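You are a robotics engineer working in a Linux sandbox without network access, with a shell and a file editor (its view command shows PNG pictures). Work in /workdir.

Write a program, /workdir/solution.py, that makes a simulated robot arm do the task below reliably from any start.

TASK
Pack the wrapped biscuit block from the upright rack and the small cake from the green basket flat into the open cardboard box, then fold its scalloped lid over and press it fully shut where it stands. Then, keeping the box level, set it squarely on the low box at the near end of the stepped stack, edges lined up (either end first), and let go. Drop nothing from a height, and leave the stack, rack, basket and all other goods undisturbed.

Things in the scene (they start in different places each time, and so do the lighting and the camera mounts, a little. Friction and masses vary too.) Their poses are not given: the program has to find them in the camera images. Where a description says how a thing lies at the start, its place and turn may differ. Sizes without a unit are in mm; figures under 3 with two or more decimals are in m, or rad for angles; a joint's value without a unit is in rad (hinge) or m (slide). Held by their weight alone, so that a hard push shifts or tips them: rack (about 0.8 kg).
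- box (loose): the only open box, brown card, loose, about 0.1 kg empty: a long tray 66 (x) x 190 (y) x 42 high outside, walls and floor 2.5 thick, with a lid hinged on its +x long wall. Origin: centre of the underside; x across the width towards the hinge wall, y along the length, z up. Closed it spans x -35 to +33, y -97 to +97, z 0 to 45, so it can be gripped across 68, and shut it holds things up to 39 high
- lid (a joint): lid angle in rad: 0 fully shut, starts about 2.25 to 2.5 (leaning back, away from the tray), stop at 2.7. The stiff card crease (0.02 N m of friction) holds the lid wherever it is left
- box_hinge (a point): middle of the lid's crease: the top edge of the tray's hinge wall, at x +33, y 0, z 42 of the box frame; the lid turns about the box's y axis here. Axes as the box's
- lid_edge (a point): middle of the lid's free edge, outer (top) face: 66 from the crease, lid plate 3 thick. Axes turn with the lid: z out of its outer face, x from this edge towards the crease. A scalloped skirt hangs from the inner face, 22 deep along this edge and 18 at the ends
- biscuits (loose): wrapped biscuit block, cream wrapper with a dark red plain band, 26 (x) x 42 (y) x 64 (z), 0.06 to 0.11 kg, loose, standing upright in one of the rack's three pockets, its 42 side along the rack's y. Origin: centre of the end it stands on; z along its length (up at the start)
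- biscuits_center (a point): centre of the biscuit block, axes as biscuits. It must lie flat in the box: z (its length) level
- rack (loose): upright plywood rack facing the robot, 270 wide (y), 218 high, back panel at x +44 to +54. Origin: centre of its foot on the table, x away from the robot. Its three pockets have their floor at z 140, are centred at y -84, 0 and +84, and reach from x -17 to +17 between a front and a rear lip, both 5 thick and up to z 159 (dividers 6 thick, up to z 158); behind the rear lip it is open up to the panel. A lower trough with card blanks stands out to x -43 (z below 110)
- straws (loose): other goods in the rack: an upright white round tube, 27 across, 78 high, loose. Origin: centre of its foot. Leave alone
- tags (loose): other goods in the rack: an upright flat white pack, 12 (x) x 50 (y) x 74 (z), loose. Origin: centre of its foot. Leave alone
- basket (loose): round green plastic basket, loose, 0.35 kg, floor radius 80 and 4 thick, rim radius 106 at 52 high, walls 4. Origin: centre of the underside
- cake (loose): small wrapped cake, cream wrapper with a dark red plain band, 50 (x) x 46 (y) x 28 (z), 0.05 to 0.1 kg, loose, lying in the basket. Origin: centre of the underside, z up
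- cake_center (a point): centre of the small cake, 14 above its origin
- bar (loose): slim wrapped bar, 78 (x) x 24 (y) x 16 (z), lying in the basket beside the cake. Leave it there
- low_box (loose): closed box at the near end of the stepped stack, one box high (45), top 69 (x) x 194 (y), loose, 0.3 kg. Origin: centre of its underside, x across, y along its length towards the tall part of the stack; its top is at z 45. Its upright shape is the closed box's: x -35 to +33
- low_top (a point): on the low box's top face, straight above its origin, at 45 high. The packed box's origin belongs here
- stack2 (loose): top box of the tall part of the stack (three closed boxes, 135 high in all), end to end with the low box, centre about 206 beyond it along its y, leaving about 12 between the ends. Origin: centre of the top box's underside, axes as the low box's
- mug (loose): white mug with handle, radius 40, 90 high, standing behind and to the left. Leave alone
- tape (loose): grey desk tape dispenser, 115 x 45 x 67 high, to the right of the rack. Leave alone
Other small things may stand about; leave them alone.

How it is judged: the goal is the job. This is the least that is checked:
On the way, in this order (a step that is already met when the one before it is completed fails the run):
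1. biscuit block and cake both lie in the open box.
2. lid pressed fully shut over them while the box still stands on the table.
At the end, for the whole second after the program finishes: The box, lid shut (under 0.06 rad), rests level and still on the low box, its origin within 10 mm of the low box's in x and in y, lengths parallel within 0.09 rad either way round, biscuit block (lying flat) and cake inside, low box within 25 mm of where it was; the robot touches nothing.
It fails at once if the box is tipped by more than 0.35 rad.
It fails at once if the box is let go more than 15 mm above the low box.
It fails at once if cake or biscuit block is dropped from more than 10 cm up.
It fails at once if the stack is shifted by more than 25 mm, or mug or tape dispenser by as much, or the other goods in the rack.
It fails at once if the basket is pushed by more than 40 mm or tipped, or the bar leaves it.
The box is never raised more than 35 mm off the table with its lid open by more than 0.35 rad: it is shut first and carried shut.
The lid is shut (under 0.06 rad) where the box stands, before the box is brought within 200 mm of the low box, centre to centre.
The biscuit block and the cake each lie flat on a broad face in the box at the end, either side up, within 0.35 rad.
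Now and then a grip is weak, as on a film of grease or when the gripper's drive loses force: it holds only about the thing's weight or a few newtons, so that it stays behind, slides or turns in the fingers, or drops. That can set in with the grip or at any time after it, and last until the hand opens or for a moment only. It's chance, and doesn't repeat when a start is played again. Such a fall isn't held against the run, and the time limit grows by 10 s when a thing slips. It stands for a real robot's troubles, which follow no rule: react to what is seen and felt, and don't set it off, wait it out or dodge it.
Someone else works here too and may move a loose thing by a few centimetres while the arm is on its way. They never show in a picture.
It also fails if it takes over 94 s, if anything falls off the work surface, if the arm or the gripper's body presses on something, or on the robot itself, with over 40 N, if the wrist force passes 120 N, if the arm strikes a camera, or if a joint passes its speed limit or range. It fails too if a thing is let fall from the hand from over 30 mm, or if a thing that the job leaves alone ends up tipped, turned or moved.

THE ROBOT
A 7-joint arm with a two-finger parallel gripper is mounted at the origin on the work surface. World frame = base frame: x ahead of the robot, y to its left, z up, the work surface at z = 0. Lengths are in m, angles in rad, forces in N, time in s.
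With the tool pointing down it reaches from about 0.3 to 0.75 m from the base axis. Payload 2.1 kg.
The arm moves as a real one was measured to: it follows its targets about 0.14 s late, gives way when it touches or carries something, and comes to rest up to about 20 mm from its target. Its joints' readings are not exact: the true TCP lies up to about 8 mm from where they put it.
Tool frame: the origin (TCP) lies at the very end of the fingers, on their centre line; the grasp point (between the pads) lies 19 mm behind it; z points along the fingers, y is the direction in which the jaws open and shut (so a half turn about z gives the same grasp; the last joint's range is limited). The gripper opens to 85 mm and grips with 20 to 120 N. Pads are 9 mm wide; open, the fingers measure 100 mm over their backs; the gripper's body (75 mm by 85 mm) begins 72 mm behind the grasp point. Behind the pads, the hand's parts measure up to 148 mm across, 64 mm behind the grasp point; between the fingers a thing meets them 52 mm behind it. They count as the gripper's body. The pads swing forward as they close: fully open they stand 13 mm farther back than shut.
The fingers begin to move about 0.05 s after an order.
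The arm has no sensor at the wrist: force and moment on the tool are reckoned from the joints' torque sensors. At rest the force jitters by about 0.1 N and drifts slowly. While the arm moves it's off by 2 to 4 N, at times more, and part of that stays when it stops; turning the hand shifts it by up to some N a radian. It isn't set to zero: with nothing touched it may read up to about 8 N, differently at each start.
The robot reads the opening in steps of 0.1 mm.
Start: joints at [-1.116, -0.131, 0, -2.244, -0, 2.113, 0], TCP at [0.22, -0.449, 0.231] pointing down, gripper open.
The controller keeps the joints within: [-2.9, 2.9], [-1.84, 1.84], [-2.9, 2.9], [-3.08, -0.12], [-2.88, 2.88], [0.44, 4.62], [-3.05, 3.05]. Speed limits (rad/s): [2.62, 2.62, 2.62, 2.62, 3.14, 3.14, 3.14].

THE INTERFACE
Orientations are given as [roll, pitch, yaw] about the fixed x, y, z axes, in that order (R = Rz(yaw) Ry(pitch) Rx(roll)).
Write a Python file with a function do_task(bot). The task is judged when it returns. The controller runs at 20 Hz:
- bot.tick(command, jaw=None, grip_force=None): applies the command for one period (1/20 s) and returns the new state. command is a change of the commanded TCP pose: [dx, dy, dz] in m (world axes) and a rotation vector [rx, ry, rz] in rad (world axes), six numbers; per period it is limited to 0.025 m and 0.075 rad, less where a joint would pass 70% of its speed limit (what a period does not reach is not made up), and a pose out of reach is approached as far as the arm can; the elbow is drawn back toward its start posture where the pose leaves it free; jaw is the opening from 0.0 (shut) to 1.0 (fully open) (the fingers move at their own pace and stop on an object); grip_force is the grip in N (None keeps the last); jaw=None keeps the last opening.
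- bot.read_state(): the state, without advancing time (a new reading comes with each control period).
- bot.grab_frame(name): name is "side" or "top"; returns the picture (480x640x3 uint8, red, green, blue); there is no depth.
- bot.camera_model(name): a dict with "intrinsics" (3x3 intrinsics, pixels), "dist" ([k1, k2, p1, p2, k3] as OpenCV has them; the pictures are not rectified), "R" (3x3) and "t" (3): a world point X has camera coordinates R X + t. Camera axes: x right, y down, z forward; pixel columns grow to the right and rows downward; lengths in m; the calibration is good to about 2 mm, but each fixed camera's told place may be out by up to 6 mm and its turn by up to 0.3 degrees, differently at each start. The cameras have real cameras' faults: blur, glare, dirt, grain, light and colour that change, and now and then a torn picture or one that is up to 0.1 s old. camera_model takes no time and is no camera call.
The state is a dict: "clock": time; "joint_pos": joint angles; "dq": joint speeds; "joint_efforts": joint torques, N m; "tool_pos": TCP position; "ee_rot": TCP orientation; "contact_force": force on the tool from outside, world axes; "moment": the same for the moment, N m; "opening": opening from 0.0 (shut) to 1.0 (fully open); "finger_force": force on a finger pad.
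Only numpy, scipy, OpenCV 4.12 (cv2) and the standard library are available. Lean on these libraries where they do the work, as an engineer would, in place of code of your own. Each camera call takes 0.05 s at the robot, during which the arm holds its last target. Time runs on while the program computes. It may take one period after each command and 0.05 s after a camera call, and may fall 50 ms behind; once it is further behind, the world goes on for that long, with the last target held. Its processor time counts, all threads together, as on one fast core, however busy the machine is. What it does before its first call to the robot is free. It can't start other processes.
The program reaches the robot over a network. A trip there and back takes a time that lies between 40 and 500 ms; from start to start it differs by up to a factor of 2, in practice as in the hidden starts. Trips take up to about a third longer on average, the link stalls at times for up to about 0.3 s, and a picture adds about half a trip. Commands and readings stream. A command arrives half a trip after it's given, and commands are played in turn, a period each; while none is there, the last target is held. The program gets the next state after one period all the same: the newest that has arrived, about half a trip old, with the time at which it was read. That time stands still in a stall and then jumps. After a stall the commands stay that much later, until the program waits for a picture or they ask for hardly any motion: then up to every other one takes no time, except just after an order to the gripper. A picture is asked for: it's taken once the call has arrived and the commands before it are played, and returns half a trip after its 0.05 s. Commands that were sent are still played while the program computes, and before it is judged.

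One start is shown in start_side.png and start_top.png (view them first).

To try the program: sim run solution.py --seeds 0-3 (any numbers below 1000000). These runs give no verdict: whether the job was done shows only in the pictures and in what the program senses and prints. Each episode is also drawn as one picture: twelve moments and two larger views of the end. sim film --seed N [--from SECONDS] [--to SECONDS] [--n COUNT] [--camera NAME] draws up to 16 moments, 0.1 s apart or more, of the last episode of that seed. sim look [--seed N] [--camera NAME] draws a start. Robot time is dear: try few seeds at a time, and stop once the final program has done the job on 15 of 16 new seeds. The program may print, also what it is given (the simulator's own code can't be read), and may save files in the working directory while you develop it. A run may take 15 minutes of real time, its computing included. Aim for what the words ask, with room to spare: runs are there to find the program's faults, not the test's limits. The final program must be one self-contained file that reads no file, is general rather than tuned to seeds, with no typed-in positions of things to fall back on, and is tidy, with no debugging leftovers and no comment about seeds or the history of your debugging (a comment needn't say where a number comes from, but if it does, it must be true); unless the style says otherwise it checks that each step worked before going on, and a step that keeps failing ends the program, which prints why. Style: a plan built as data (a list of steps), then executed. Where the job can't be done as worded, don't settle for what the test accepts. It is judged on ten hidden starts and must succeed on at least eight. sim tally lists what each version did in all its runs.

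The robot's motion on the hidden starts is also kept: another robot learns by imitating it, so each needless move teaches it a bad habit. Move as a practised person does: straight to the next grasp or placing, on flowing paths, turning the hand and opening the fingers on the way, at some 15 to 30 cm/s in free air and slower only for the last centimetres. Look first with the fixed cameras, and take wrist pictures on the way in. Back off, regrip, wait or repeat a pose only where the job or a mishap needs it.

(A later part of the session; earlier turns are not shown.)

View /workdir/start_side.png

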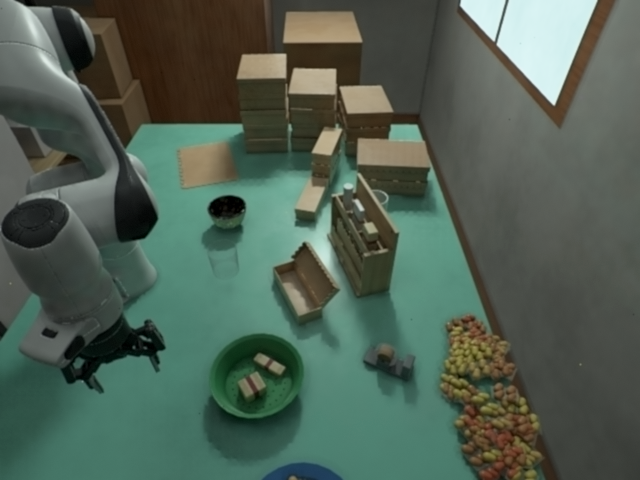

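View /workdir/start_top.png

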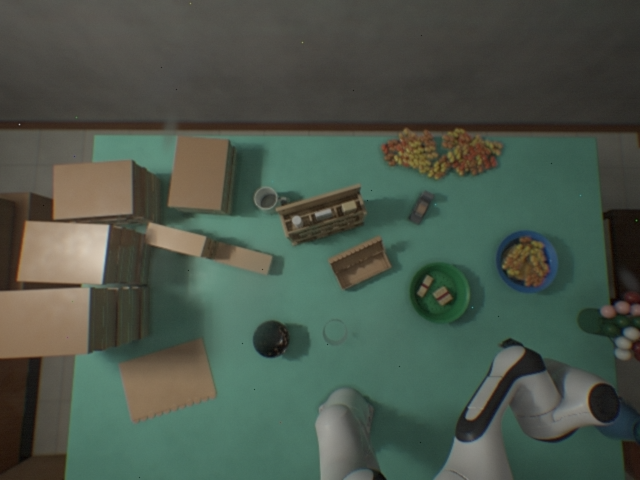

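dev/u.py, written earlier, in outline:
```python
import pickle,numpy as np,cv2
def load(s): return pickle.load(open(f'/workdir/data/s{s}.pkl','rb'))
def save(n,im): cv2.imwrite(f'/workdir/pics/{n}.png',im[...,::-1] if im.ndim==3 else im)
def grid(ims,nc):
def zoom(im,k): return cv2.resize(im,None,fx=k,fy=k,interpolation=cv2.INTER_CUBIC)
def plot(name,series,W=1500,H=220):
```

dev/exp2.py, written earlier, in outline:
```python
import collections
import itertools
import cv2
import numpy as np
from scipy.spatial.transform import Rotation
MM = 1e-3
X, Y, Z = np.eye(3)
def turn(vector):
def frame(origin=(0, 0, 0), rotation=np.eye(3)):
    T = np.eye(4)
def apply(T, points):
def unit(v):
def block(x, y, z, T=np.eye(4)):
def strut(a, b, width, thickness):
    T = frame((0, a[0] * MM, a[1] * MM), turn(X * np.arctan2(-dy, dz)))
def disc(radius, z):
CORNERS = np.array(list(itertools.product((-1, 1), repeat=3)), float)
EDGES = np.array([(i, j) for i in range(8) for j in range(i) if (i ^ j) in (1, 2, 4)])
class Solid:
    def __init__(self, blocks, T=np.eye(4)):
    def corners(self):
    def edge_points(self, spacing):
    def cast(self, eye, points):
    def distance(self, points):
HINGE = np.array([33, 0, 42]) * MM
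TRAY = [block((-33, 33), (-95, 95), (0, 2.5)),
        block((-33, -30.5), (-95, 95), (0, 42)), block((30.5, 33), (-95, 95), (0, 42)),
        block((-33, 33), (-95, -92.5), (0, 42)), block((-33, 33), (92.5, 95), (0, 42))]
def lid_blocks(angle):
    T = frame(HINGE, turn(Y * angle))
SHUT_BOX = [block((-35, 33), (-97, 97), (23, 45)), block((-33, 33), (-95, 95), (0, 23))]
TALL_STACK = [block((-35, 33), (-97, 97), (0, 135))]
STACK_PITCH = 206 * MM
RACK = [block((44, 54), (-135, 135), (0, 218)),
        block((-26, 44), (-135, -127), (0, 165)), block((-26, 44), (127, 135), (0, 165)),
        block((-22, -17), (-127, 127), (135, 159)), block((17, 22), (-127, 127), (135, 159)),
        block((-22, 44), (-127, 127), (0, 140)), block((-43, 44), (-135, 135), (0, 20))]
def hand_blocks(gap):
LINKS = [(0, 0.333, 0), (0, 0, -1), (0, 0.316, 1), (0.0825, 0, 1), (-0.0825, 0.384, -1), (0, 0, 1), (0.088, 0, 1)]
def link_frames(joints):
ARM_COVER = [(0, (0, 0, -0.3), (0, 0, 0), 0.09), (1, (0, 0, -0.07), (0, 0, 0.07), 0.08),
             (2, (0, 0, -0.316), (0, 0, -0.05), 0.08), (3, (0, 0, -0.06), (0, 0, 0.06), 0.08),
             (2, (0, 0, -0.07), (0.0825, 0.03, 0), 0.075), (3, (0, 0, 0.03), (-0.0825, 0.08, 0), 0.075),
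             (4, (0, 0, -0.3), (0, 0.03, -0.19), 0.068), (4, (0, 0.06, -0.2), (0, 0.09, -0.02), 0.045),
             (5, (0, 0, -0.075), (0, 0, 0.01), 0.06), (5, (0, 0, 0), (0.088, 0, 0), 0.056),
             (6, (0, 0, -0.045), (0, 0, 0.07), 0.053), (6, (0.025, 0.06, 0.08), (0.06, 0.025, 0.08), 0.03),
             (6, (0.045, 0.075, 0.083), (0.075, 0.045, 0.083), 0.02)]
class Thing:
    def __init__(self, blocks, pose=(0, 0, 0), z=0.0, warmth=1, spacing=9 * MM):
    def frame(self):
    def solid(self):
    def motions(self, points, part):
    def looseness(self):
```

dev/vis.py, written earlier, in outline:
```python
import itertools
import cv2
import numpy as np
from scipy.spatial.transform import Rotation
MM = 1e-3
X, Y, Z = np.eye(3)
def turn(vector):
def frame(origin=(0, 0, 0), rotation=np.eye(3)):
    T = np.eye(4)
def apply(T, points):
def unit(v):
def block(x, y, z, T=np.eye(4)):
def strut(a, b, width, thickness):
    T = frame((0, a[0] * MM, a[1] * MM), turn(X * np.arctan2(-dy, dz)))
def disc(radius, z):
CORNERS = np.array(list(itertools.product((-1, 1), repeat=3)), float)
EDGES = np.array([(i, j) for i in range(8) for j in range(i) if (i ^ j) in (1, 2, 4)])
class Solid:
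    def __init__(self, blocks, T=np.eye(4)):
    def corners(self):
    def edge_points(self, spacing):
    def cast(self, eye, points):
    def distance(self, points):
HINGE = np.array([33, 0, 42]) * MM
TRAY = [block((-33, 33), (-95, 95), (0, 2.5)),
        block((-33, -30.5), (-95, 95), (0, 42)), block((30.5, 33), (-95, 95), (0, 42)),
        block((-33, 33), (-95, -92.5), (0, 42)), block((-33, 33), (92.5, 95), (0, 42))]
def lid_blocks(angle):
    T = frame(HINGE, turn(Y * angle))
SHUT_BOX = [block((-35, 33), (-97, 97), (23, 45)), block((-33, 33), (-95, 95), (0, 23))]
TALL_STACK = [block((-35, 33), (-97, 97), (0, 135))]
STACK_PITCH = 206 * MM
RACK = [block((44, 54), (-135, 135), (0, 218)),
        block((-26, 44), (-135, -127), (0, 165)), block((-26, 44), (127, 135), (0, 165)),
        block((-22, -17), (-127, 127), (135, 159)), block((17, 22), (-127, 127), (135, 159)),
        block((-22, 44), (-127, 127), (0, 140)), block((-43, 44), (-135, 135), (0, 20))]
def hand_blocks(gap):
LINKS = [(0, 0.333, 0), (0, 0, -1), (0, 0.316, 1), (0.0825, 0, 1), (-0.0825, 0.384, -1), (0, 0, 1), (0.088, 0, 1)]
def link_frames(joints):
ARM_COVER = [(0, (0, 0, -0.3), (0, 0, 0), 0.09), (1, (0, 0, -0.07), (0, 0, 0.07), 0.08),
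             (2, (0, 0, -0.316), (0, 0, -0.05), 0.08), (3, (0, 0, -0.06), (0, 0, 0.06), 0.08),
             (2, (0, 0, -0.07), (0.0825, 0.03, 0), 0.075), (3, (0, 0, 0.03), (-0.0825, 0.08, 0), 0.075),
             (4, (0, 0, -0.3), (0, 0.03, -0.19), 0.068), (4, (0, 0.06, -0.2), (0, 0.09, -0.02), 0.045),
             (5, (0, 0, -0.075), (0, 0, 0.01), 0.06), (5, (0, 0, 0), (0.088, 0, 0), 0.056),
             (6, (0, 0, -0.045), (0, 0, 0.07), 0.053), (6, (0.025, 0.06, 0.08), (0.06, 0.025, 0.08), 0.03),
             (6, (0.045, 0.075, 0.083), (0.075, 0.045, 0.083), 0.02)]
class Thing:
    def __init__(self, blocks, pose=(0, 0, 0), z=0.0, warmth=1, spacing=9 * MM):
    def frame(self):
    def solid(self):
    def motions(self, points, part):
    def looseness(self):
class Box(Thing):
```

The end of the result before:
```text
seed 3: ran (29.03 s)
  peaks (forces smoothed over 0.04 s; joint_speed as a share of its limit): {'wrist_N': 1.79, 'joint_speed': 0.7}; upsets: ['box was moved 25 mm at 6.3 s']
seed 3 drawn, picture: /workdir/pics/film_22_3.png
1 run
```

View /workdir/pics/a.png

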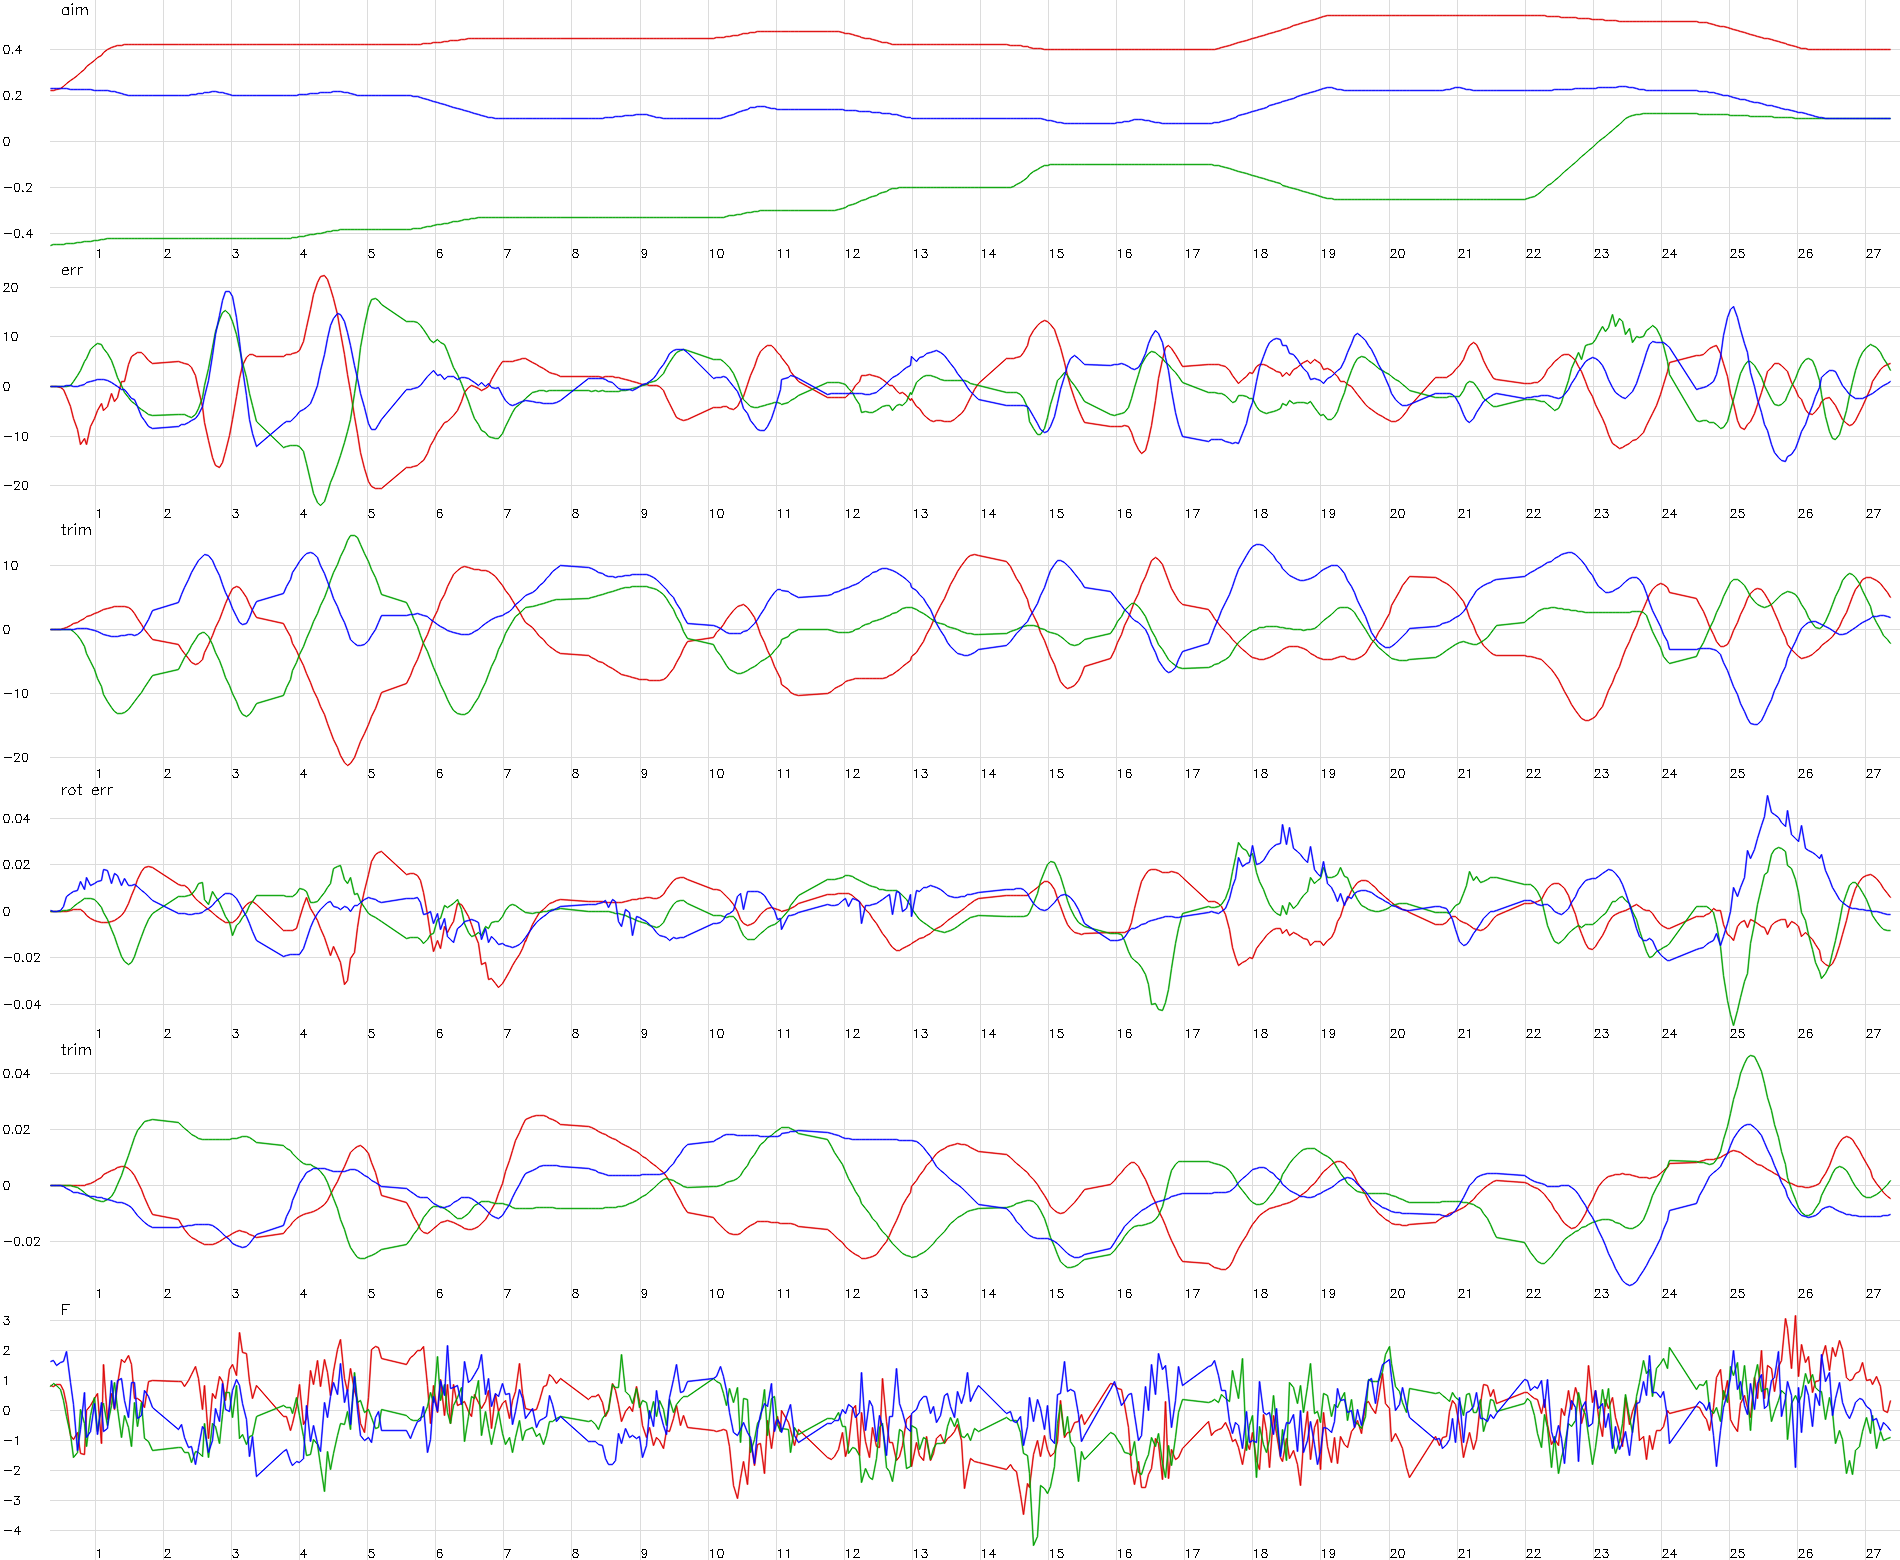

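```bash
cd /workdir/dev; cat > idn.py <<'E'
from u import *; from exp2 import *; import glob
from scipy.optimize import least_squares
np.set_printoptions(precision=4,suppress=True,linewidth=170)
def jac(q):
    F=link_frames(q); p=apply(F[-1],Z*.2984); ax=F[:,:3,2]
    return np.r_[np.cross(ax,p-F[:,:3,3]).T,ax.T]
runs=[]
d=pickle.load(open('../data/exp1_0.02814.pkl','rb')); runs.append(([frame(l[0],turn(l[1])) for l in d['log']],[l[2] for l in d['log']]))
d=pickle.load(open(glob.glob('../data/exp2*')[0],'rb')); L=d['log']; runs.append(([moved(l[0],L[i-1][3] if i else np.zeros(6)) for i,l in enumerate(L)],[l[4] for l in L]))
for S,st in runs:
  t=np.array([s['clock'] for s in st]); q=np.array([s['joint_pos'] for s in st]); dq=np.array([s['dq'] for s in st])
  Rd=[frame(s['tool_pos'],Rotation.from_euler('xyz',s['ee_rot']).as_matrix()) for s in st]
  J=np.array([jac(x) for x in q]); ddq=np.gradient(dq,axis=0)/.05
  gap=np.where(np.diff(t)>.1)[0]; ok=np.ones(len(t),bool); ok[:5]=0
  for g in gap: ok[g-1:g+5]=0
  sg=np.zeros_like(dq)
  for i in range(1,len(t)):
      sg[i]=np.clip(sg[i-1]+(q[i]-q[i-1])/.001,-1,1)
  Wt=np.array([1,1,1,.3,.3,.3])
  for dl in (1,2,3,4):
    e=np.array([difference(S[max(i-dl,0)],Rd[i]) for i in range(len(t))])
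    for name,feats in(('lag+fric',[dq,sg]),('+acc',[dq,sg,ddq]),('tanh',[dq,np.tanh(dq/.02),ddq])):
        A=np.concatenate([J*f[:,None,:] for f in feats],2)*Wt[:,None]; b=e*Wt
        A=A[ok].reshape(-1,A.shape[2]); b=b[ok].ravel(); x=np.linalg.lstsq(A,b,rcond=None)[0]
        print(dl,name,(b-A@x).reshape(-1,6).std(0)*1e3); 
        if dl==2 or dl==3: print(x.reshape(-1,7))
E
python3 idn.py
```

```text
1 lag+fric [3.9291 4.1067 4.0889 2.5098 3.1531 3.348 ]
1 +acc [3.4397 3.2484 3.2788 2.4259 2.9764 2.1516]
1 tanh [3.6427 3.6663 3.0367 2.5782 3.52   2.7381]
2 lag+fric [3.6476 3.4966 3.5859 2.3108 2.8063 1.9472]
[[0.1271 0.1406 0.1224 0.1587 0.14   0.1433 0.1377]
 [0.     0.0066 0.0002 0.005  0.0082 0.0094 0.0093]]
2 +acc [3.4863 3.0987 3.0443 2.2663 2.8619 1.8659]
[[0.1224 0.1396 0.1181 0.1556 0.1318 0.1442 0.1374]
 [0.0009 0.0062 0.0011 0.005  0.0083 0.0087 0.0094]
 [0.0088 0.0125 0.0083 0.0107 0.0053 0.0053 0.0032]]
2 tanh [3.6372 3.5781 2.8966 2.5301 3.426  2.6381]
[[0.1124 0.1255 0.1081 0.1641 0.0912 0.1437 0.129 ]
 [0.0028 0.0097 0.0034 0.0025 0.0154 0.0071 0.0145]
 [0.009  0.0114 0.0087 0.0095 0.003  0.0068 0.0016]]
3 lag+fric [3.599  3.1451 3.2244 2.1921 2.7021 1.7852]
[[0.0766 0.0931 0.0714 0.1099 0.0751 0.0944 0.0872]
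 [0.0005 0.0064 0.0006 0.005  0.0094 0.0094 0.0094]]
3 +acc [3.5601 3.009  2.891  2.171  2.7938 1.7689]
[[ 0.0756  0.0931  0.0695  0.1093  0.0764  0.0956  0.0869]
 [ 0.0008  0.0063  0.0009  0.005   0.0088  0.009   0.0095]
 [ 0.0048  0.0069  0.0044  0.0054  0.0003  0.0005 -0.002 ]]
3 tanh [3.6748 3.5416 2.8506 2.5286 3.385  2.6539]
[[ 0.0674  0.0809  0.0616  0.1187  0.0377  0.0947  0.0786]
 [ 0.0023  0.0094  0.0029  0.0024  0.0156  0.0075  0.0144]
 [ 0.005   0.0059  0.0048  0.0042 -0.002   0.002  -0.0036]]
4 lag+fric [3.6476 2.9585 2.9718 2.12   2.6912 2.1206]
4 +acc [3.6143 2.933  2.79   2.1066 2.7298 1.7664]
4 tanh [3.711  3.5173 2.8583 2.5393 3.3606 2.716 ]
1 lag+fric [7.3042 6.8092 7.5714 3.6673 5.6286 4.4645]
1 +acc [5.771  4.4012 5.8475 3.6834 5.0111 3.0681]
1 tanh [5.7249 4.1791 5.6527 3.4132 4.7722 2.7463]
2 lag+fric [6.0045 5.346  6.129  2.8994 4.413  2.4918]
[[0.1158 0.1715 0.1088 0.1617 0.1078 0.115  0.1159]
 [0.0008 0.0014 0.0002 0.0027 0.0145 0.0085 0.0162]]
2 +acc [5.1197 3.6426 4.9666 2.9783 4.1331 2.417 ]
[[ 0.109   0.1773  0.1076  0.1717  0.1124  0.1275  0.1191]
 [ 0.0018  0.001   0.0009  0.0017  0.0135  0.0065  0.0141]
 [ 0.0081  0.0147  0.0073  0.0103 -0.0006  0.0028  0.0003]]
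2 tanh [5.069  3.5473 4.8248 2.8858 3.937  2.2535]
[[ 0.1071  0.1696  0.1051  0.1673  0.1056  0.1201  0.1146]
 [ 0.0027  0.0049  0.0029  0.0043  0.0187  0.011   0.0182]
 [ 0.008   0.014   0.0072  0.0097 -0.0011  0.0024  0.0002]]
3 lag+fric [5.0768 4.3994 5.0992 2.688  3.9376 2.5496]
[[0.0702 0.1273 0.0608 0.1169 0.0597 0.0684 0.0668]
 [0.001  0.0017 0.0009 0.0027 0.0144 0.0085 0.0155]]
3 +acc [4.7131 3.3486 4.3833 2.6139 3.5797 2.1898]
[[ 0.0656  0.1321  0.0601  0.1238  0.062   0.0752  0.0692]
 [ 0.0017  0.0014  0.0012  0.0021  0.0144  0.0075  0.0142]
 [ 0.0044  0.0086  0.0035  0.0051 -0.0042 -0.0005 -0.0038]]
3 tanh [4.6849 3.3982 4.3108 2.7247 3.4449 2.1521]
[[ 0.0663  0.1269  0.0589  0.1211  0.0576  0.0705  0.0656]
 [ 0.0018  0.0044  0.0028  0.0041  0.0181  0.0108  0.0178]
 [ 0.0045  0.0081  0.0035  0.0046 -0.0047 -0.0009 -0.0039]]
4 lag+fric [4.5272 3.9357 4.4531 2.6815 3.7551 3.1055]
4 +acc [4.4792 3.3267 4.0267 2.4784 3.2717 2.1962]
4 tanh [4.494  3.4983 4.0348 2.7724 3.2182 2.2335]
```

```bash
cd /workdir/dev; cat > idn2.py <<'E'
exec(open('idn.py').read().split('for S,st in runs:')[0])
MASS=[2.9,2.9,2.2,2.6,2.3,1.8,.6+1.2]; COM=[(0,.02,-.05),(0,-.07,.03),(.04,.02,-.04),(-.04,.04,.02),(0,.04,-.11),(.06,0,0),(0,0,.13)]
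def mass(q):
    F=link_frames(q); M=np.zeros((7,7)); ax=F[:,:3,2]
    for i in range(7):
        c=apply(F[i],COM[i]); Jv=np.cross(ax,c-F[:,:3,3]).T*(np.arange(7)<=i); Jw=ax.T*(np.arange(7)<=i)
        M+=MASS[i]*Jv.T@Jv+.008*Jw.T@Jw
    return M
def jacf(q):
    F=link_frames(q); p=apply(F[-1],Z*.107); ax=F[:,:3,2]
    return np.r_[np.cross(ax,p-F[:,:3,3]).T,ax.T]
Kq=np.diag([40,30,50,25,35,25,10.]);Dq=np.diag([4,6,5,5,3,2,1.])
if __name__=='__main__':
 for S,st in runs:
  t=np.array([s['clock'] for s in st]); q=np.array([s['joint_pos'] for s in st]); dq=np.array([s['dq'] for s in st])
  Rd=[frame(s['tool_pos'],Rotation.from_euler('xyz',s['ee_rot']).as_matrix()) for s in st]
  J=np.array([jac(x) for x in q]); Jf=np.array([jacf(x) for x in q]); ddq=np.gradient(dq,axis=0)/.05; M=np.array([mass(x) for x in q])
  gap=np.where(np.diff(t)>.1)[0]; ok=np.ones(len(t),bool); ok[:5]=0
  for g in gap: ok[g-1:g+5]=0
  Wt=np.array([1,1,1,.3,.3,.3])
  E=np.array([[difference(S[max(i-dl,0)],Rd[i]) for i in range(len(t))] for dl in range(6)])
  def res(x):
      kx,kr,dx,dr,dl,ms,ar,w,ds=x[:9]; f=x[9:16]
      e=E[int(dl)]*(1-dl%1)+E[int(dl)+1]*(dl%1)
      JT=Jf.transpose(0,2,1)
      K=Kq+JT@np.diag([kx]*3+[kr]*3)@Jf; D=Dq*ds+JT@np.diag([dx]*3+[dr]*3)@Jf
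      sg=np.zeros_like(dq)
      for i in range(1,len(t)): sg[i]=np.clip(sg[i-1]+(q[i]-q[i-1])/w,-1,1)
      tau=(D@dq[...,None]+(ms*M+ar*np.eye(7))@ddq[...,None])[...,0]+f*(.5*sg+.5*np.tanh(dq/.02))
      return ((e-(J@np.linalg.solve(K,tau[...,None]))[...,0])*Wt)[ok].ravel()*1e3
  x0=np.r_[400,15,37,2,1.5,1,.1,.001,1,[.5]*7]
  r=least_squares(res,x0,x_scale=x0,loss='soft_l1',bounds=(0,np.inf)); print(r.x,r.fun.reshape(-1,6).std(0))
E
python3 idn2.py
```

```text
Traceback (most recent call last):
  File "/workdir/dev/idn2.py", line 32, in <module>
    r=least_squares(res,x0,x_scale=x0,loss='soft_l1',bounds=(0,np.inf)); print(r.x,r.fun.reshape(-1,6).std(0))
  File "/workdir/dev/idn2.py", line 24, in res
    e=E[int(dl)]*(1-dl%1)+E[int(dl)+1]*(dl%1)
                          ~^^^^^^^^^^^
IndexError: index 6 is out of bounds for axis 0 with size 6
```

```bash
cd /workdir/dev; export OMP_NUM_THREADS=1 OPENBLAS_NUM_THREADS=1; cat > armsim.py <<'E'
exec(open('idn2.py').read().split("if __name__")[0])
Q0=np.array([-1.116,-.13,0,-2.2435,0,2.1125,0])
def fkT(q): return link_frames(q)[-1]@frame(Z*.2984)
def ik(qd,T,kn):
    J=jac(qd); Jp=np.linalg.pinv(J); N=np.eye(7)-Jp@J
    qd=qd+Jp@difference(T,fkT(qd))+kn*N@(Q0-qd)
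    return qd+Jp@difference(T,fkT(qd))
def dyn(q,v,qd,x,mats,n=3):
    kx,kr,dx,dr,ms,ar,ds,ks=x[:8]; f=x[8:15]; Jf,M=mats
    K=Kq*ks+Jf.T@np.diag([kx]*3+[kr]*3)@Jf; D=Dq*ds+Jf.T@np.diag([dx]*3+[dr]*3)@Jf; M=ms*M+ar*np.eye(7); h=.05/n
    for k in range(n):
        A=M/h+D+h*K*.5; b=M@v/h+K@(qd-q); 
        for it in range(3):
            v=np.linalg.solve(A+np.diag(f/np.maximum(np.abs(v),.002)+x[15]*0),b) if it else np.linalg.solve(A+np.diag(f/np.maximum(np.abs(v),.02)),b)
        q=q+h*v
    return q,v
if __name__=='__main__':
 for S,st in runs:
  t=np.array([s['clock'] for s in st]); Q=np.array([s['joint_pos'] for s in st])
  best=[]
  for kn in (.02,.05,.1,.2):
      qd=Q0.copy(); QD=[]
      for T in S: qd=ik(qd,T,kn); QD.append(qd)
      QD=np.array(QD); best.append((np.abs(QD[:-5]-Q[5:])[:,2].mean(),kn,QD))
  print([b[:2] for b in best]); QD=min(best,key=lambda b:b[0])[2]
  J=np.array([jac(x) for x in Q]); mats=[(jacf(x),mass(x)) for x in Q]; Wt=np.array([1,1,1,.3,.3,.3])
  # null-space part taken from the measured joints
  Rd=[frame(s['tool_pos'],Rotation.from_euler('xyz',s['ee_rot']).as_matrix()) for s in st]
  QD=np.array([ik(ik(Q[min(i+4,len(Q)-1)],T,0),T,0) for i,T in enumerate(S)])
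  def res(x):
      q=Q[0].copy(); v=np.zeros(7); out=[]; dl=x[15]; k0=int(dl); a=dl%1
      for i in range(len(t)):
          if i and t[i]-t[i-1]>.1:
              for k in range(4): q,v=dyn(q,v,QD[i-1],x,mats[i])
              q=Q[i].copy()
          q,v=dyn(q,v,QD[max(i-k0,0)]*(1-a)+a*QD[max(i-k0-1,0)],x,mats[i]); out.append(J[i]@(q-Q[i])*Wt)
      return np.array(out).ravel()*1e3
  x0=np.r_[400,15,37,2,1,.1,1,1,[.5]*7,2.4]
  r=least_squares(lambda u:np.r_[res(x0*np.exp(u)),3*u],np.zeros(16),loss='soft_l1',f_scale=2,diff_step=None,max_nfev=25); print(x0*np.exp(r.x),r.fun[:-16].reshape(-1,6).std(0))
E
time python3 armsim.py
```

```text
[(np.float64(0.26089502649746665), 0.02), (np.float64(0.28108213743416155), 0.05), (np.float64(0.32264655512092405), 0.1), (np.float64(0.3544530629981004), 0.2)]
[419.6853   8.1858  41.394    1.1201   1.2204   0.0464   0.7631   0.7144   1.0377   1.5947   0.7284   0.9301   0.8708   0.4057   0.2433   2.4835] [1.766  1.2579 1.6038 1.2653 2.1894 0.9711]
[(np.float64(0.2386944295744684), 0.02), (np.float64(0.23886730744315438), 0.05), (np.float64(0.24170711709799222), 0.1), (np.float64(0.2404322642587889), 0.2)]
[310.9496  14.4175  30.5335   1.9987   0.9657   0.0483   0.8671   0.7946   0.6799   1.249    0.4746   0.7752   0.9658   0.5136   0.3654   2.3445] [1.1921 1.1253 1.8721 0.9853 1.0856 1.04  ]

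real	2m11.242s
user	2m8.865s
sys	0m0.201s
```

```bash
cd /workdir/dev; export OMP_NUM_THREADS=1 OPENBLAS_NUM_THREADS=1; cat > fake.py <<'E'
import numpy as np, collections
from vis import *
def difference(a, b): return np.r_[a[:3, 3] - b[:3, 3], Rotation.from_matrix(a[:3, :3] @ b[:3, :3].T).as_rotvec()]
def moved(T, change): return frame(T[:3, 3] + change[:3], turn(change[3:]) @ T[:3, :3])
def jac(q,l=.2984):
    F=link_frames(q); p=apply(F[-1],Z*l); ax=F[:,:3,2]
    return np.r_[np.cross(ax,p-F[:,:3,3]).T,ax.T]
MASS=[2.9,2.9,2.2,2.6,2.3,1.8,.6+1.2]; COM=[(0,.02,-.05),(0,-.07,.03),(.04,.02,-.04),(-.04,.04,.02),(0,.04,-.11),(.06,0,0),(0,0,.13)]
def mass(q):
    F=link_frames(q); M=np.zeros((7,7)); ax=F[:,:3,2]
    for i in range(7):
        c=apply(F[i],COM[i]); Jv=np.cross(ax,c-F[:,:3,3]).T*(np.arange(7)<=i); Jw=ax.T*(np.arange(7)<=i)
        M+=MASS[i]*Jv.T@Jv+.008*Jw.T@Jw
    return M
Kq=np.diag([40,30,50,25,35,25,10.]);Dq=np.diag([4,6,5,5,3,2,1.])
Q0=np.array([-1.116,-.13,0,-2.2435,0,2.1125,0])
def fkT(q): return link_frames(q)[-1]@frame(Z*.2984)
PAR=[np.array([419.6853,8.1858,41.394,1.1201,1.2204,0.0464,0.7631,0.7144,1.0377,1.5947,0.7284,0.9301,0.8708,0.4057,0.2433]),np.array([310.9496,14.4175,30.5335,1.9987,0.9657,0.0483,0.8671,0.7946,0.6799,1.249,0.4746,0.7752,0.9658,0.5136,0.3654])]
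class Fake:
    def __init__(s,k,delay=2,fs=1):
        s.x=PAR[k%2].copy(); s.x[8:]*=fs*np.random.default_rng(k).uniform(.8,1.2,7); s.q=Q0.copy(); s.v=np.zeros(7); s.qd=Q0.copy(); s.T=fkT(Q0); s.t=0; s.hist=collections.deque([Q0]*(delay+2),delay+2); s.jaw=1
    def read_state(s):
        T=fkT(s.q); return dict(clock=s.t,joint_pos=s.q.copy(),dq=s.v,tool_pos=T[:3,3],ee_rot=Rotation.from_matrix(T[:3,:3]).as_euler('xyz'),contact_force=np.zeros(3),opening=s.jaw,finger_force=0)
    def tick(s,c,jaw=None,grip_force=None):
        s.T=moved(s.T,np.array(c)); J=jac(s.qd); Jp=np.linalg.pinv(J); N=np.eye(7)-Jp@J
        s.qd=s.qd+Jp@difference(s.T,fkT(s.qd))-.05*N[:,2]*s.qd[2]; s.qd=s.qd+Jp@difference(s.T,fkT(s.qd)); s.hist.append(s.qd)
        qd=.4*s.hist[0]+.6*s.hist[1]; x=s.x; kx,kr,dx,dr,ms,ar,ds,ks=x[:8]; f=x[8:15]; Jf=jac(s.q,.107); M=ms*mass(s.q)+ar*np.eye(7); n=5;h=.05/n
        K=Kq*ks+Jf.T@np.diag([kx]*3+[kr]*3)@Jf; D=Dq*ds+Jf.T@np.diag([dx]*3+[dr]*3)@Jf; q,v=s.q,s.v
        for k in range(n):
            A=M/h+D+h*K*.5; b=M@v/h+K@(qd-q)
            for it in range(4): v=np.linalg.solve(A+np.diag(f/np.maximum(np.abs(v),.0005 if it else .02)),b)
            q=q+h*v
        s.q,s.v=q,v; s.t+=.05; return s.read_state()
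    def grab_frame(s,n):
        for i in range(3): s.tick(np.zeros(6))
E
cat > ctl.py <<'E'
from fake import *; from u import plot
import sys
src=open('arm.py').read(); exec(src)
np.set_printoptions(precision=1,suppress=True,linewidth=170)
FR=np.array([1.0,1.7,.7,1.05,1.1,.55,.38])
class Arm2(Arm):
    P=dict(ki=.1,kp=0,ff=1,fd=1,fm=1,lam=0,v0=.02,leak=.0,tau=.13,slow=.003,mem=.002)
    def __init__(s,bot):
        super().__init__(bot); s.sign=np.zeros(7); s.vf=np.zeros(6); s.miss=np.zeros(6); s.qv=np.zeros(7); s.recent=collections.deque([s.aim]*3,3); s.lead=np.zeros(6)
    def tick(s,aim=None,pressing=False):
        P=s.P; aim=s.aim if aim is None else aim
        v=difference(aim,s.aim)/PERIOD; s.aim=aim
        a=1/(1+P['tau']/PERIOD); s.vf=s.vf+a*(v-s.vf)
        q=s.state['joint_pos']; q=q+np.linalg.pinv(jac(q))@difference(aim,s.reading)*.6; J=jac(q); Jf=jac(q,.107); Jp=np.linalg.pinv(J,.02)
        qv=Jp@s.vf; qa=(qv-s.qv)/PERIOD; s.qv=qv
        s.sign=np.clip(s.sign+(qv+P['lam']*Jp@s.miss)*PERIOD/P['mem'],-1,1)
        K=Kq+Jf.T@np.diag([400]*3+[15]*3)@Jf; D=Dq+Jf.T@np.diag([37]*3+[2]*3)@Jf
        ff=J@np.linalg.solve(K,P['fd']*D@qv+P['ff']*FR*s.sign+P['fm']*(mass(q)*1.3+.06*np.eye(7))@qa)-P['fd']*P['tau']*s.vf
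        step=difference(moved(aim,s.trim+ff+P['kp']*s.miss),s.sent)
        for part, limit in ((step[:3], 0.024), (step[3:], 0.072)): part *= min(1, limit / (np.linalg.norm(part) + 1e-12))
        s.sent=moved(s.sent,step); s.state=s.bot.tick(step)
        s.recent.append(aim); pace=a*difference(s.recent[0],s.expected); s.expected=moved(s.expected,pace)
        miss=difference(s.expected,s.reading)
        for part, v, slow, cap in ((miss[:3], pace[:3], P['slow'], 0.008), (miss[3:], pace[3:], 0.01, 0.03)):
            part -= v * (v @ part) / (v @ v + slow ** 2); np.clip(part, -cap, cap, out=part)
        s.miss=miss; fast=min(1,np.linalg.norm(pace[:3])/.012+np.linalg.norm(pace[3:])/.05)
        s.trim=s.trim*(1-P['leak']*fast)+P['ki']*miss
def tool(p,yaw,tilt=0,roll=0): return frame(p,Rotation.from_euler('xyz',[np.pi+roll,-tilt,yaw]).as_matrix())
def run(cls,k,delay,fs,pl=False):
    bot=Fake(k,delay,fs); arm=cls(bot); log=[]; tick=arm.tick
    def t2(*a,**kw): tick(*a,**kw); log.append((bot.t,arm.aim,arm.reading,arm.expected))
    arm.tick=t2; fin=[];hov=[]; rng=np.random.default_rng(k)
    for T in[tool((.5,-.33,.015),.6),tool((.5,-.1,.015),-.1),tool((.68,.05,.19),.1,.85),tool((.5,0,.045),1.5),tool((.58,-.05,.06),1.5,0,.3),tool((.5,-.05,.015),1.5),tool((.45,.3,.06),1.9)]:
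        H=T@frame(-Z*.06); arm.move((arm.aim@frame(-Z*.06),.15),(shifted(H,Z*.02),FAST),(H,.15))
        for i in range(3): arm.tick()
        bot.grab_frame(0);bot.grab_frame(0); arm.state=bot.read_state(); arm.expected=arm.aim; hov.append(difference(arm.reading,H))
        T=shifted(T,rng.normal(0,.003,3)); arm.move((T@frame(-Z*.015),CAREFUL),(T,.05))
        for i in range(5): arm.tick()
        fin.append(difference(arm.reading,T))
    A=np.array([l[1][:3,3] for l in log]);R=np.array([l[2][:3,3] for l in log])
    from scipy.spatial import cKDTree
    Ad=np.stack([np.interp(np.arange(0,len(A),.1),np.arange(len(A)),A[:,k]) for k in range(3)],1); dev=cKDTree(Ad).query(R)[0]
    if pl: t=[l[0] for l in log]; plot('a',[('aim',t,A),('err',t,[difference(l[2],l[3])[:3]*1e3 for l in log]),('r',t,[difference(l[2],l[3])[3:] for l in log])])
    n=lambda a:np.linalg.norm(a,axis=1)*1e3
    return np.c_[n(np.array(hov)[:,:3]),n(np.array(fin)[:,:3]),n(np.array(fin)[:,3:])],dev.max()*1e3
def ev(P):
    cls=Arm
    if P is not None:
        class cls(Arm2): pass
        cls.P={**Arm2.P,**P}
    r=[run(cls,k,dl,fs) for k,dl,fs in((0,2,1),(1,2,1),(2,1,.75),(3,3,1.25))]
    a=np.concatenate([x[0] for x in r]); return f'{P} hover/final/rot rms {np.sqrt((a**2).mean(0))} max {a.max(0)} dev {np.array([x[1] for x in r])}'
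if __name__=='__main__':
    from multiprocessing import Pool
    for l in Pool(4).map(ev,eval(sys.argv[1])): print(l)
E
time python3 ctl.py "[None,dict(ki=0,ff=0,fd=0,fm=0),dict(ki=0),dict(ki=0,fm=0),dict(),dict(fm=0),dict(fm=0,fd=0),dict(kp=.5),dict(kp=.5,lam=3),dict(lam=3),dict(lam=3,ki=.05),dict(kp=.5,leak=.1),dict(kp=.5,ki=.15,leak=.2),dict(kp=.5,ff=0,fd=0,fm=0,leak=.2,ki=.15),dict(kp=.5,mem=.006),dict(kp=.5,ff=.7)]"
```

```text
None hover/final/rot rms [418.1 395.4 977.8] max [1448.1 1178.3 2957.1] dev [  29.8 1354.3   22.1 1304.7]
{'ki': 0, 'ff': 0, 'fd': 0, 'fm': 0} hover/final/rot rms [ 6.8  7.1 16.3] max [11.1 12.  27.4] dev [31.9 26.6 28.4 27.8]
{'ki': 0} hover/final/rot rms [224.5 147.8 290.9] max [ 906.7  627.  1120.1] dev [  18.    19.3 1258.2   19.9]
{'ki': 0, 'fm': 0} hover/final/rot rms [165.3  34.6  56.6] max [869.2 179.4 271.9] dev [  28.9   29.4 1186.    26.7]
{} hover/final/rot rms [239.1 183.6 447. ] max [ 788.3  782.3 2103.5] dev [  14.7 1009.3 1262.5   22.9]
{'fm': 0} hover/final/rot rms [13.5  5.7 12.1] max [33.1 10.3 30.1] dev [26.  26.7 65.4 29.8]
{'fm': 0, 'fd': 0} hover/final/rot rms [11.9  4.7 11. ] max [18.5  8.5 29.1] dev [33.7 31.1 29.2 27.5]
{'kp': 0.5} hover/final/rot rms [ 374.2  401.3 1261.6] max [ 971.7 1373.4 3084.3] dev [1417.4 1227.8 1330.3   22. ]
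{'kp': 0.5, 'lam': 3} hover/final/rot rms [349.8 218.9 336.2] max [1330.2 1129.  1719.8] dev [  26.5 1235.2 1362.6   23. ]
{'lam': 3} hover/final/rot rms [372.6 430.9 916. ] max [1169.9 1190.  2951.3] dev [1356.4 1352.1 1298.1   22.4]
{'lam': 3, 'ki': 0.05} hover/final/rot rms [135.7 218.6 732.6] max [ 528.6  862.1 2852.3] dev [  19.  1175.8   15.4   21.6]
{'kp': 0.5, 'leak': 0.1} hover/final/rot rms [275.6 192.1 382.1] max [1016.8  841.3 1797.3] dev [  59.1 1134.3 1075.5   20.9]
{'kp': 0.5, 'ki': 0.15, 'leak': 0.2} hover/final/rot rms [203.1 225.4 802. ] max [ 784.8  839.9 3022.5] dev [1284.9  923.1   34.4   20.5]
{'kp': 0.5, 'ff': 0, 'fd': 0, 'fm': 0, 'leak': 0.2, 'ki': 0.15} hover/final/rot rms [8.3 3.2 4.4] max [16.5  4.4 10.1] dev [30.2 23.1 22.3 24.3]
{'kp': 0.5, 'mem': 0.006} hover/final/rot rms [ 408.8  479.2 1164.3] max [1171.7 1350.1 3118.5] dev [1250.4 1165.  1294.3   19.6]
{'kp': 0.5, 'ff': 0.7} hover/final/rot rms [415.3 247.2 757.9] max [1314.5  819.4 2813. ] dev [ 968.1 1245.  1152.9   21.2]

real	1m44.981s
user	6m40.588s
sys	0m0.358s
```

```bash
cd /workdir/dev; export OMP_NUM_THREADS=1 OPENBLAS_NUM_THREADS=1; sed -i 's/tool((.68,.05,.19),.1,.85)/tool((.68,.05,.19),.1,.55)/' ctl.py
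sed -i 's/J=jac(s.qd); Jp=np.linalg.pinv(J);/J=jac(s.qd); Jp=J.T@np.linalg.inv(J@J.T+1e-4*np.eye(6));/' fake.py
sed -i 's/Jp=np.linalg.pinv(J,.02)/Jp=J.T@np.linalg.inv(J@J.T+9e-4*np.eye(6))/; s/q=q+np.linalg.pinv(jac(q))@difference(aim,s.reading)\*.6; //' ctl.py
time python3 ctl.py "[None,dict(ki=0,ff=0,fd=0,fm=0),dict(ki=0),dict(ki=0,fm=0),dict(),dict(fm=0),dict(fm=0,fd=0),dict(kp=.5),dict(kp=.5,lam=3),dict(lam=3),dict(lam=3,ki=.05),dict(kp=.5,leak=.1),dict(kp=.5,ki=.15,leak=.2),dict(kp=.5,ff=0,fd=0,fm=0,leak=.2,ki=.15),dict(kp=.5,mem=.006),dict(kp=.5,ff=.7)]"
```

```text
None hover/final/rot rms [10.4  4.2  7.9] max [15.8  8.8 14.2] dev [27.5 25.9 20.9 28.1]
{'ki': 0, 'ff': 0, 'fd': 0, 'fm': 0} hover/final/rot rms [ 6.1  7.2 16.6] max [10.3 12.  22.6] dev [23.2 23.9 21.7 22.6]
{'ki': 0} hover/final/rot rms [2.7 2.3 7.6] max [ 4.4  3.8 16.3] dev [6.  7.8 7.1 7.7]
{'ki': 0, 'fm': 0} hover/final/rot rms [6.4 3.6 8.2] max [12.9  7.2 16.2] dev [13.1 14.6 13.7 13.4]
{} hover/final/rot rms [4.2 2.4 9.1] max [ 7.7  3.7 24.1] dev [11.1  7.9  8.8  7.4]
{'fm': 0} hover/final/rot rms [10.6  4.9  9.8] max [18.1  9.  22.2] dev [18.6 17.3 19.  17.1]
{'fm': 0, 'fd': 0} hover/final/rot rms [10.9  4.3  9. ] max [18.7  8.1 23.7] dev [23.3 22.5 21.  21.8]
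{'kp': 0.5} hover/final/rot rms [3.6 1.7 5. ] max [7.7 2.7 9.3] dev [10.1  8.9  8.6  7.8]
{'kp': 0.5, 'lam': 3} hover/final/rot rms [3.  1.8 5.2] max [ 5.1  3.4 14. ] dev [8.4 8.8 9.2 8.3]
{'lam': 3} hover/final/rot rms [3.3 2.2 5.6] max [ 6.4  5.2 15.6] dev [6.2 7.9 9.4 7.1]
{'lam': 3, 'ki': 0.05} hover/final/rot rms [2.5 1.5 4.2] max [ 4.4  2.9 12.4] dev [6.5 7.9 8.7 8.2]
{'kp': 0.5, 'leak': 0.1} hover/final/rot rms [3.  1.5 4.6] max [5.  2.2 9.5] dev [ 9.1  9.4  8.8 10.4]
{'kp': 0.5, 'ki': 0.15, 'leak': 0.2} hover/final/rot rms [3.5 1.7 4.6] max [6.8 2.7 8.8] dev [ 9.5 10.1  8.4 10.4]
{'kp': 0.5, 'ff': 0, 'fd': 0, 'fm': 0, 'leak': 0.2, 'ki': 0.15} hover/final/rot rms [7.7 3.1 3.9] max [16.7  4.4  9.1] dev [23.8 25.1 20.3 27. ]
{'kp': 0.5, 'mem': 0.006} hover/final/rot rms [4.7 1.9 6.8] max [ 8.2  3.1 13.6] dev [10.3  9.4 11.1  9.1]
{'kp': 0.5, 'ff': 0.7} hover/final/rot rms [2.5 1.7 3.9] max [3.7 2.9 8.3] dev [8.  9.9 9.8 8.8]

real	1m34.837s
user	6m2.623s
sys	0m0.295s
```

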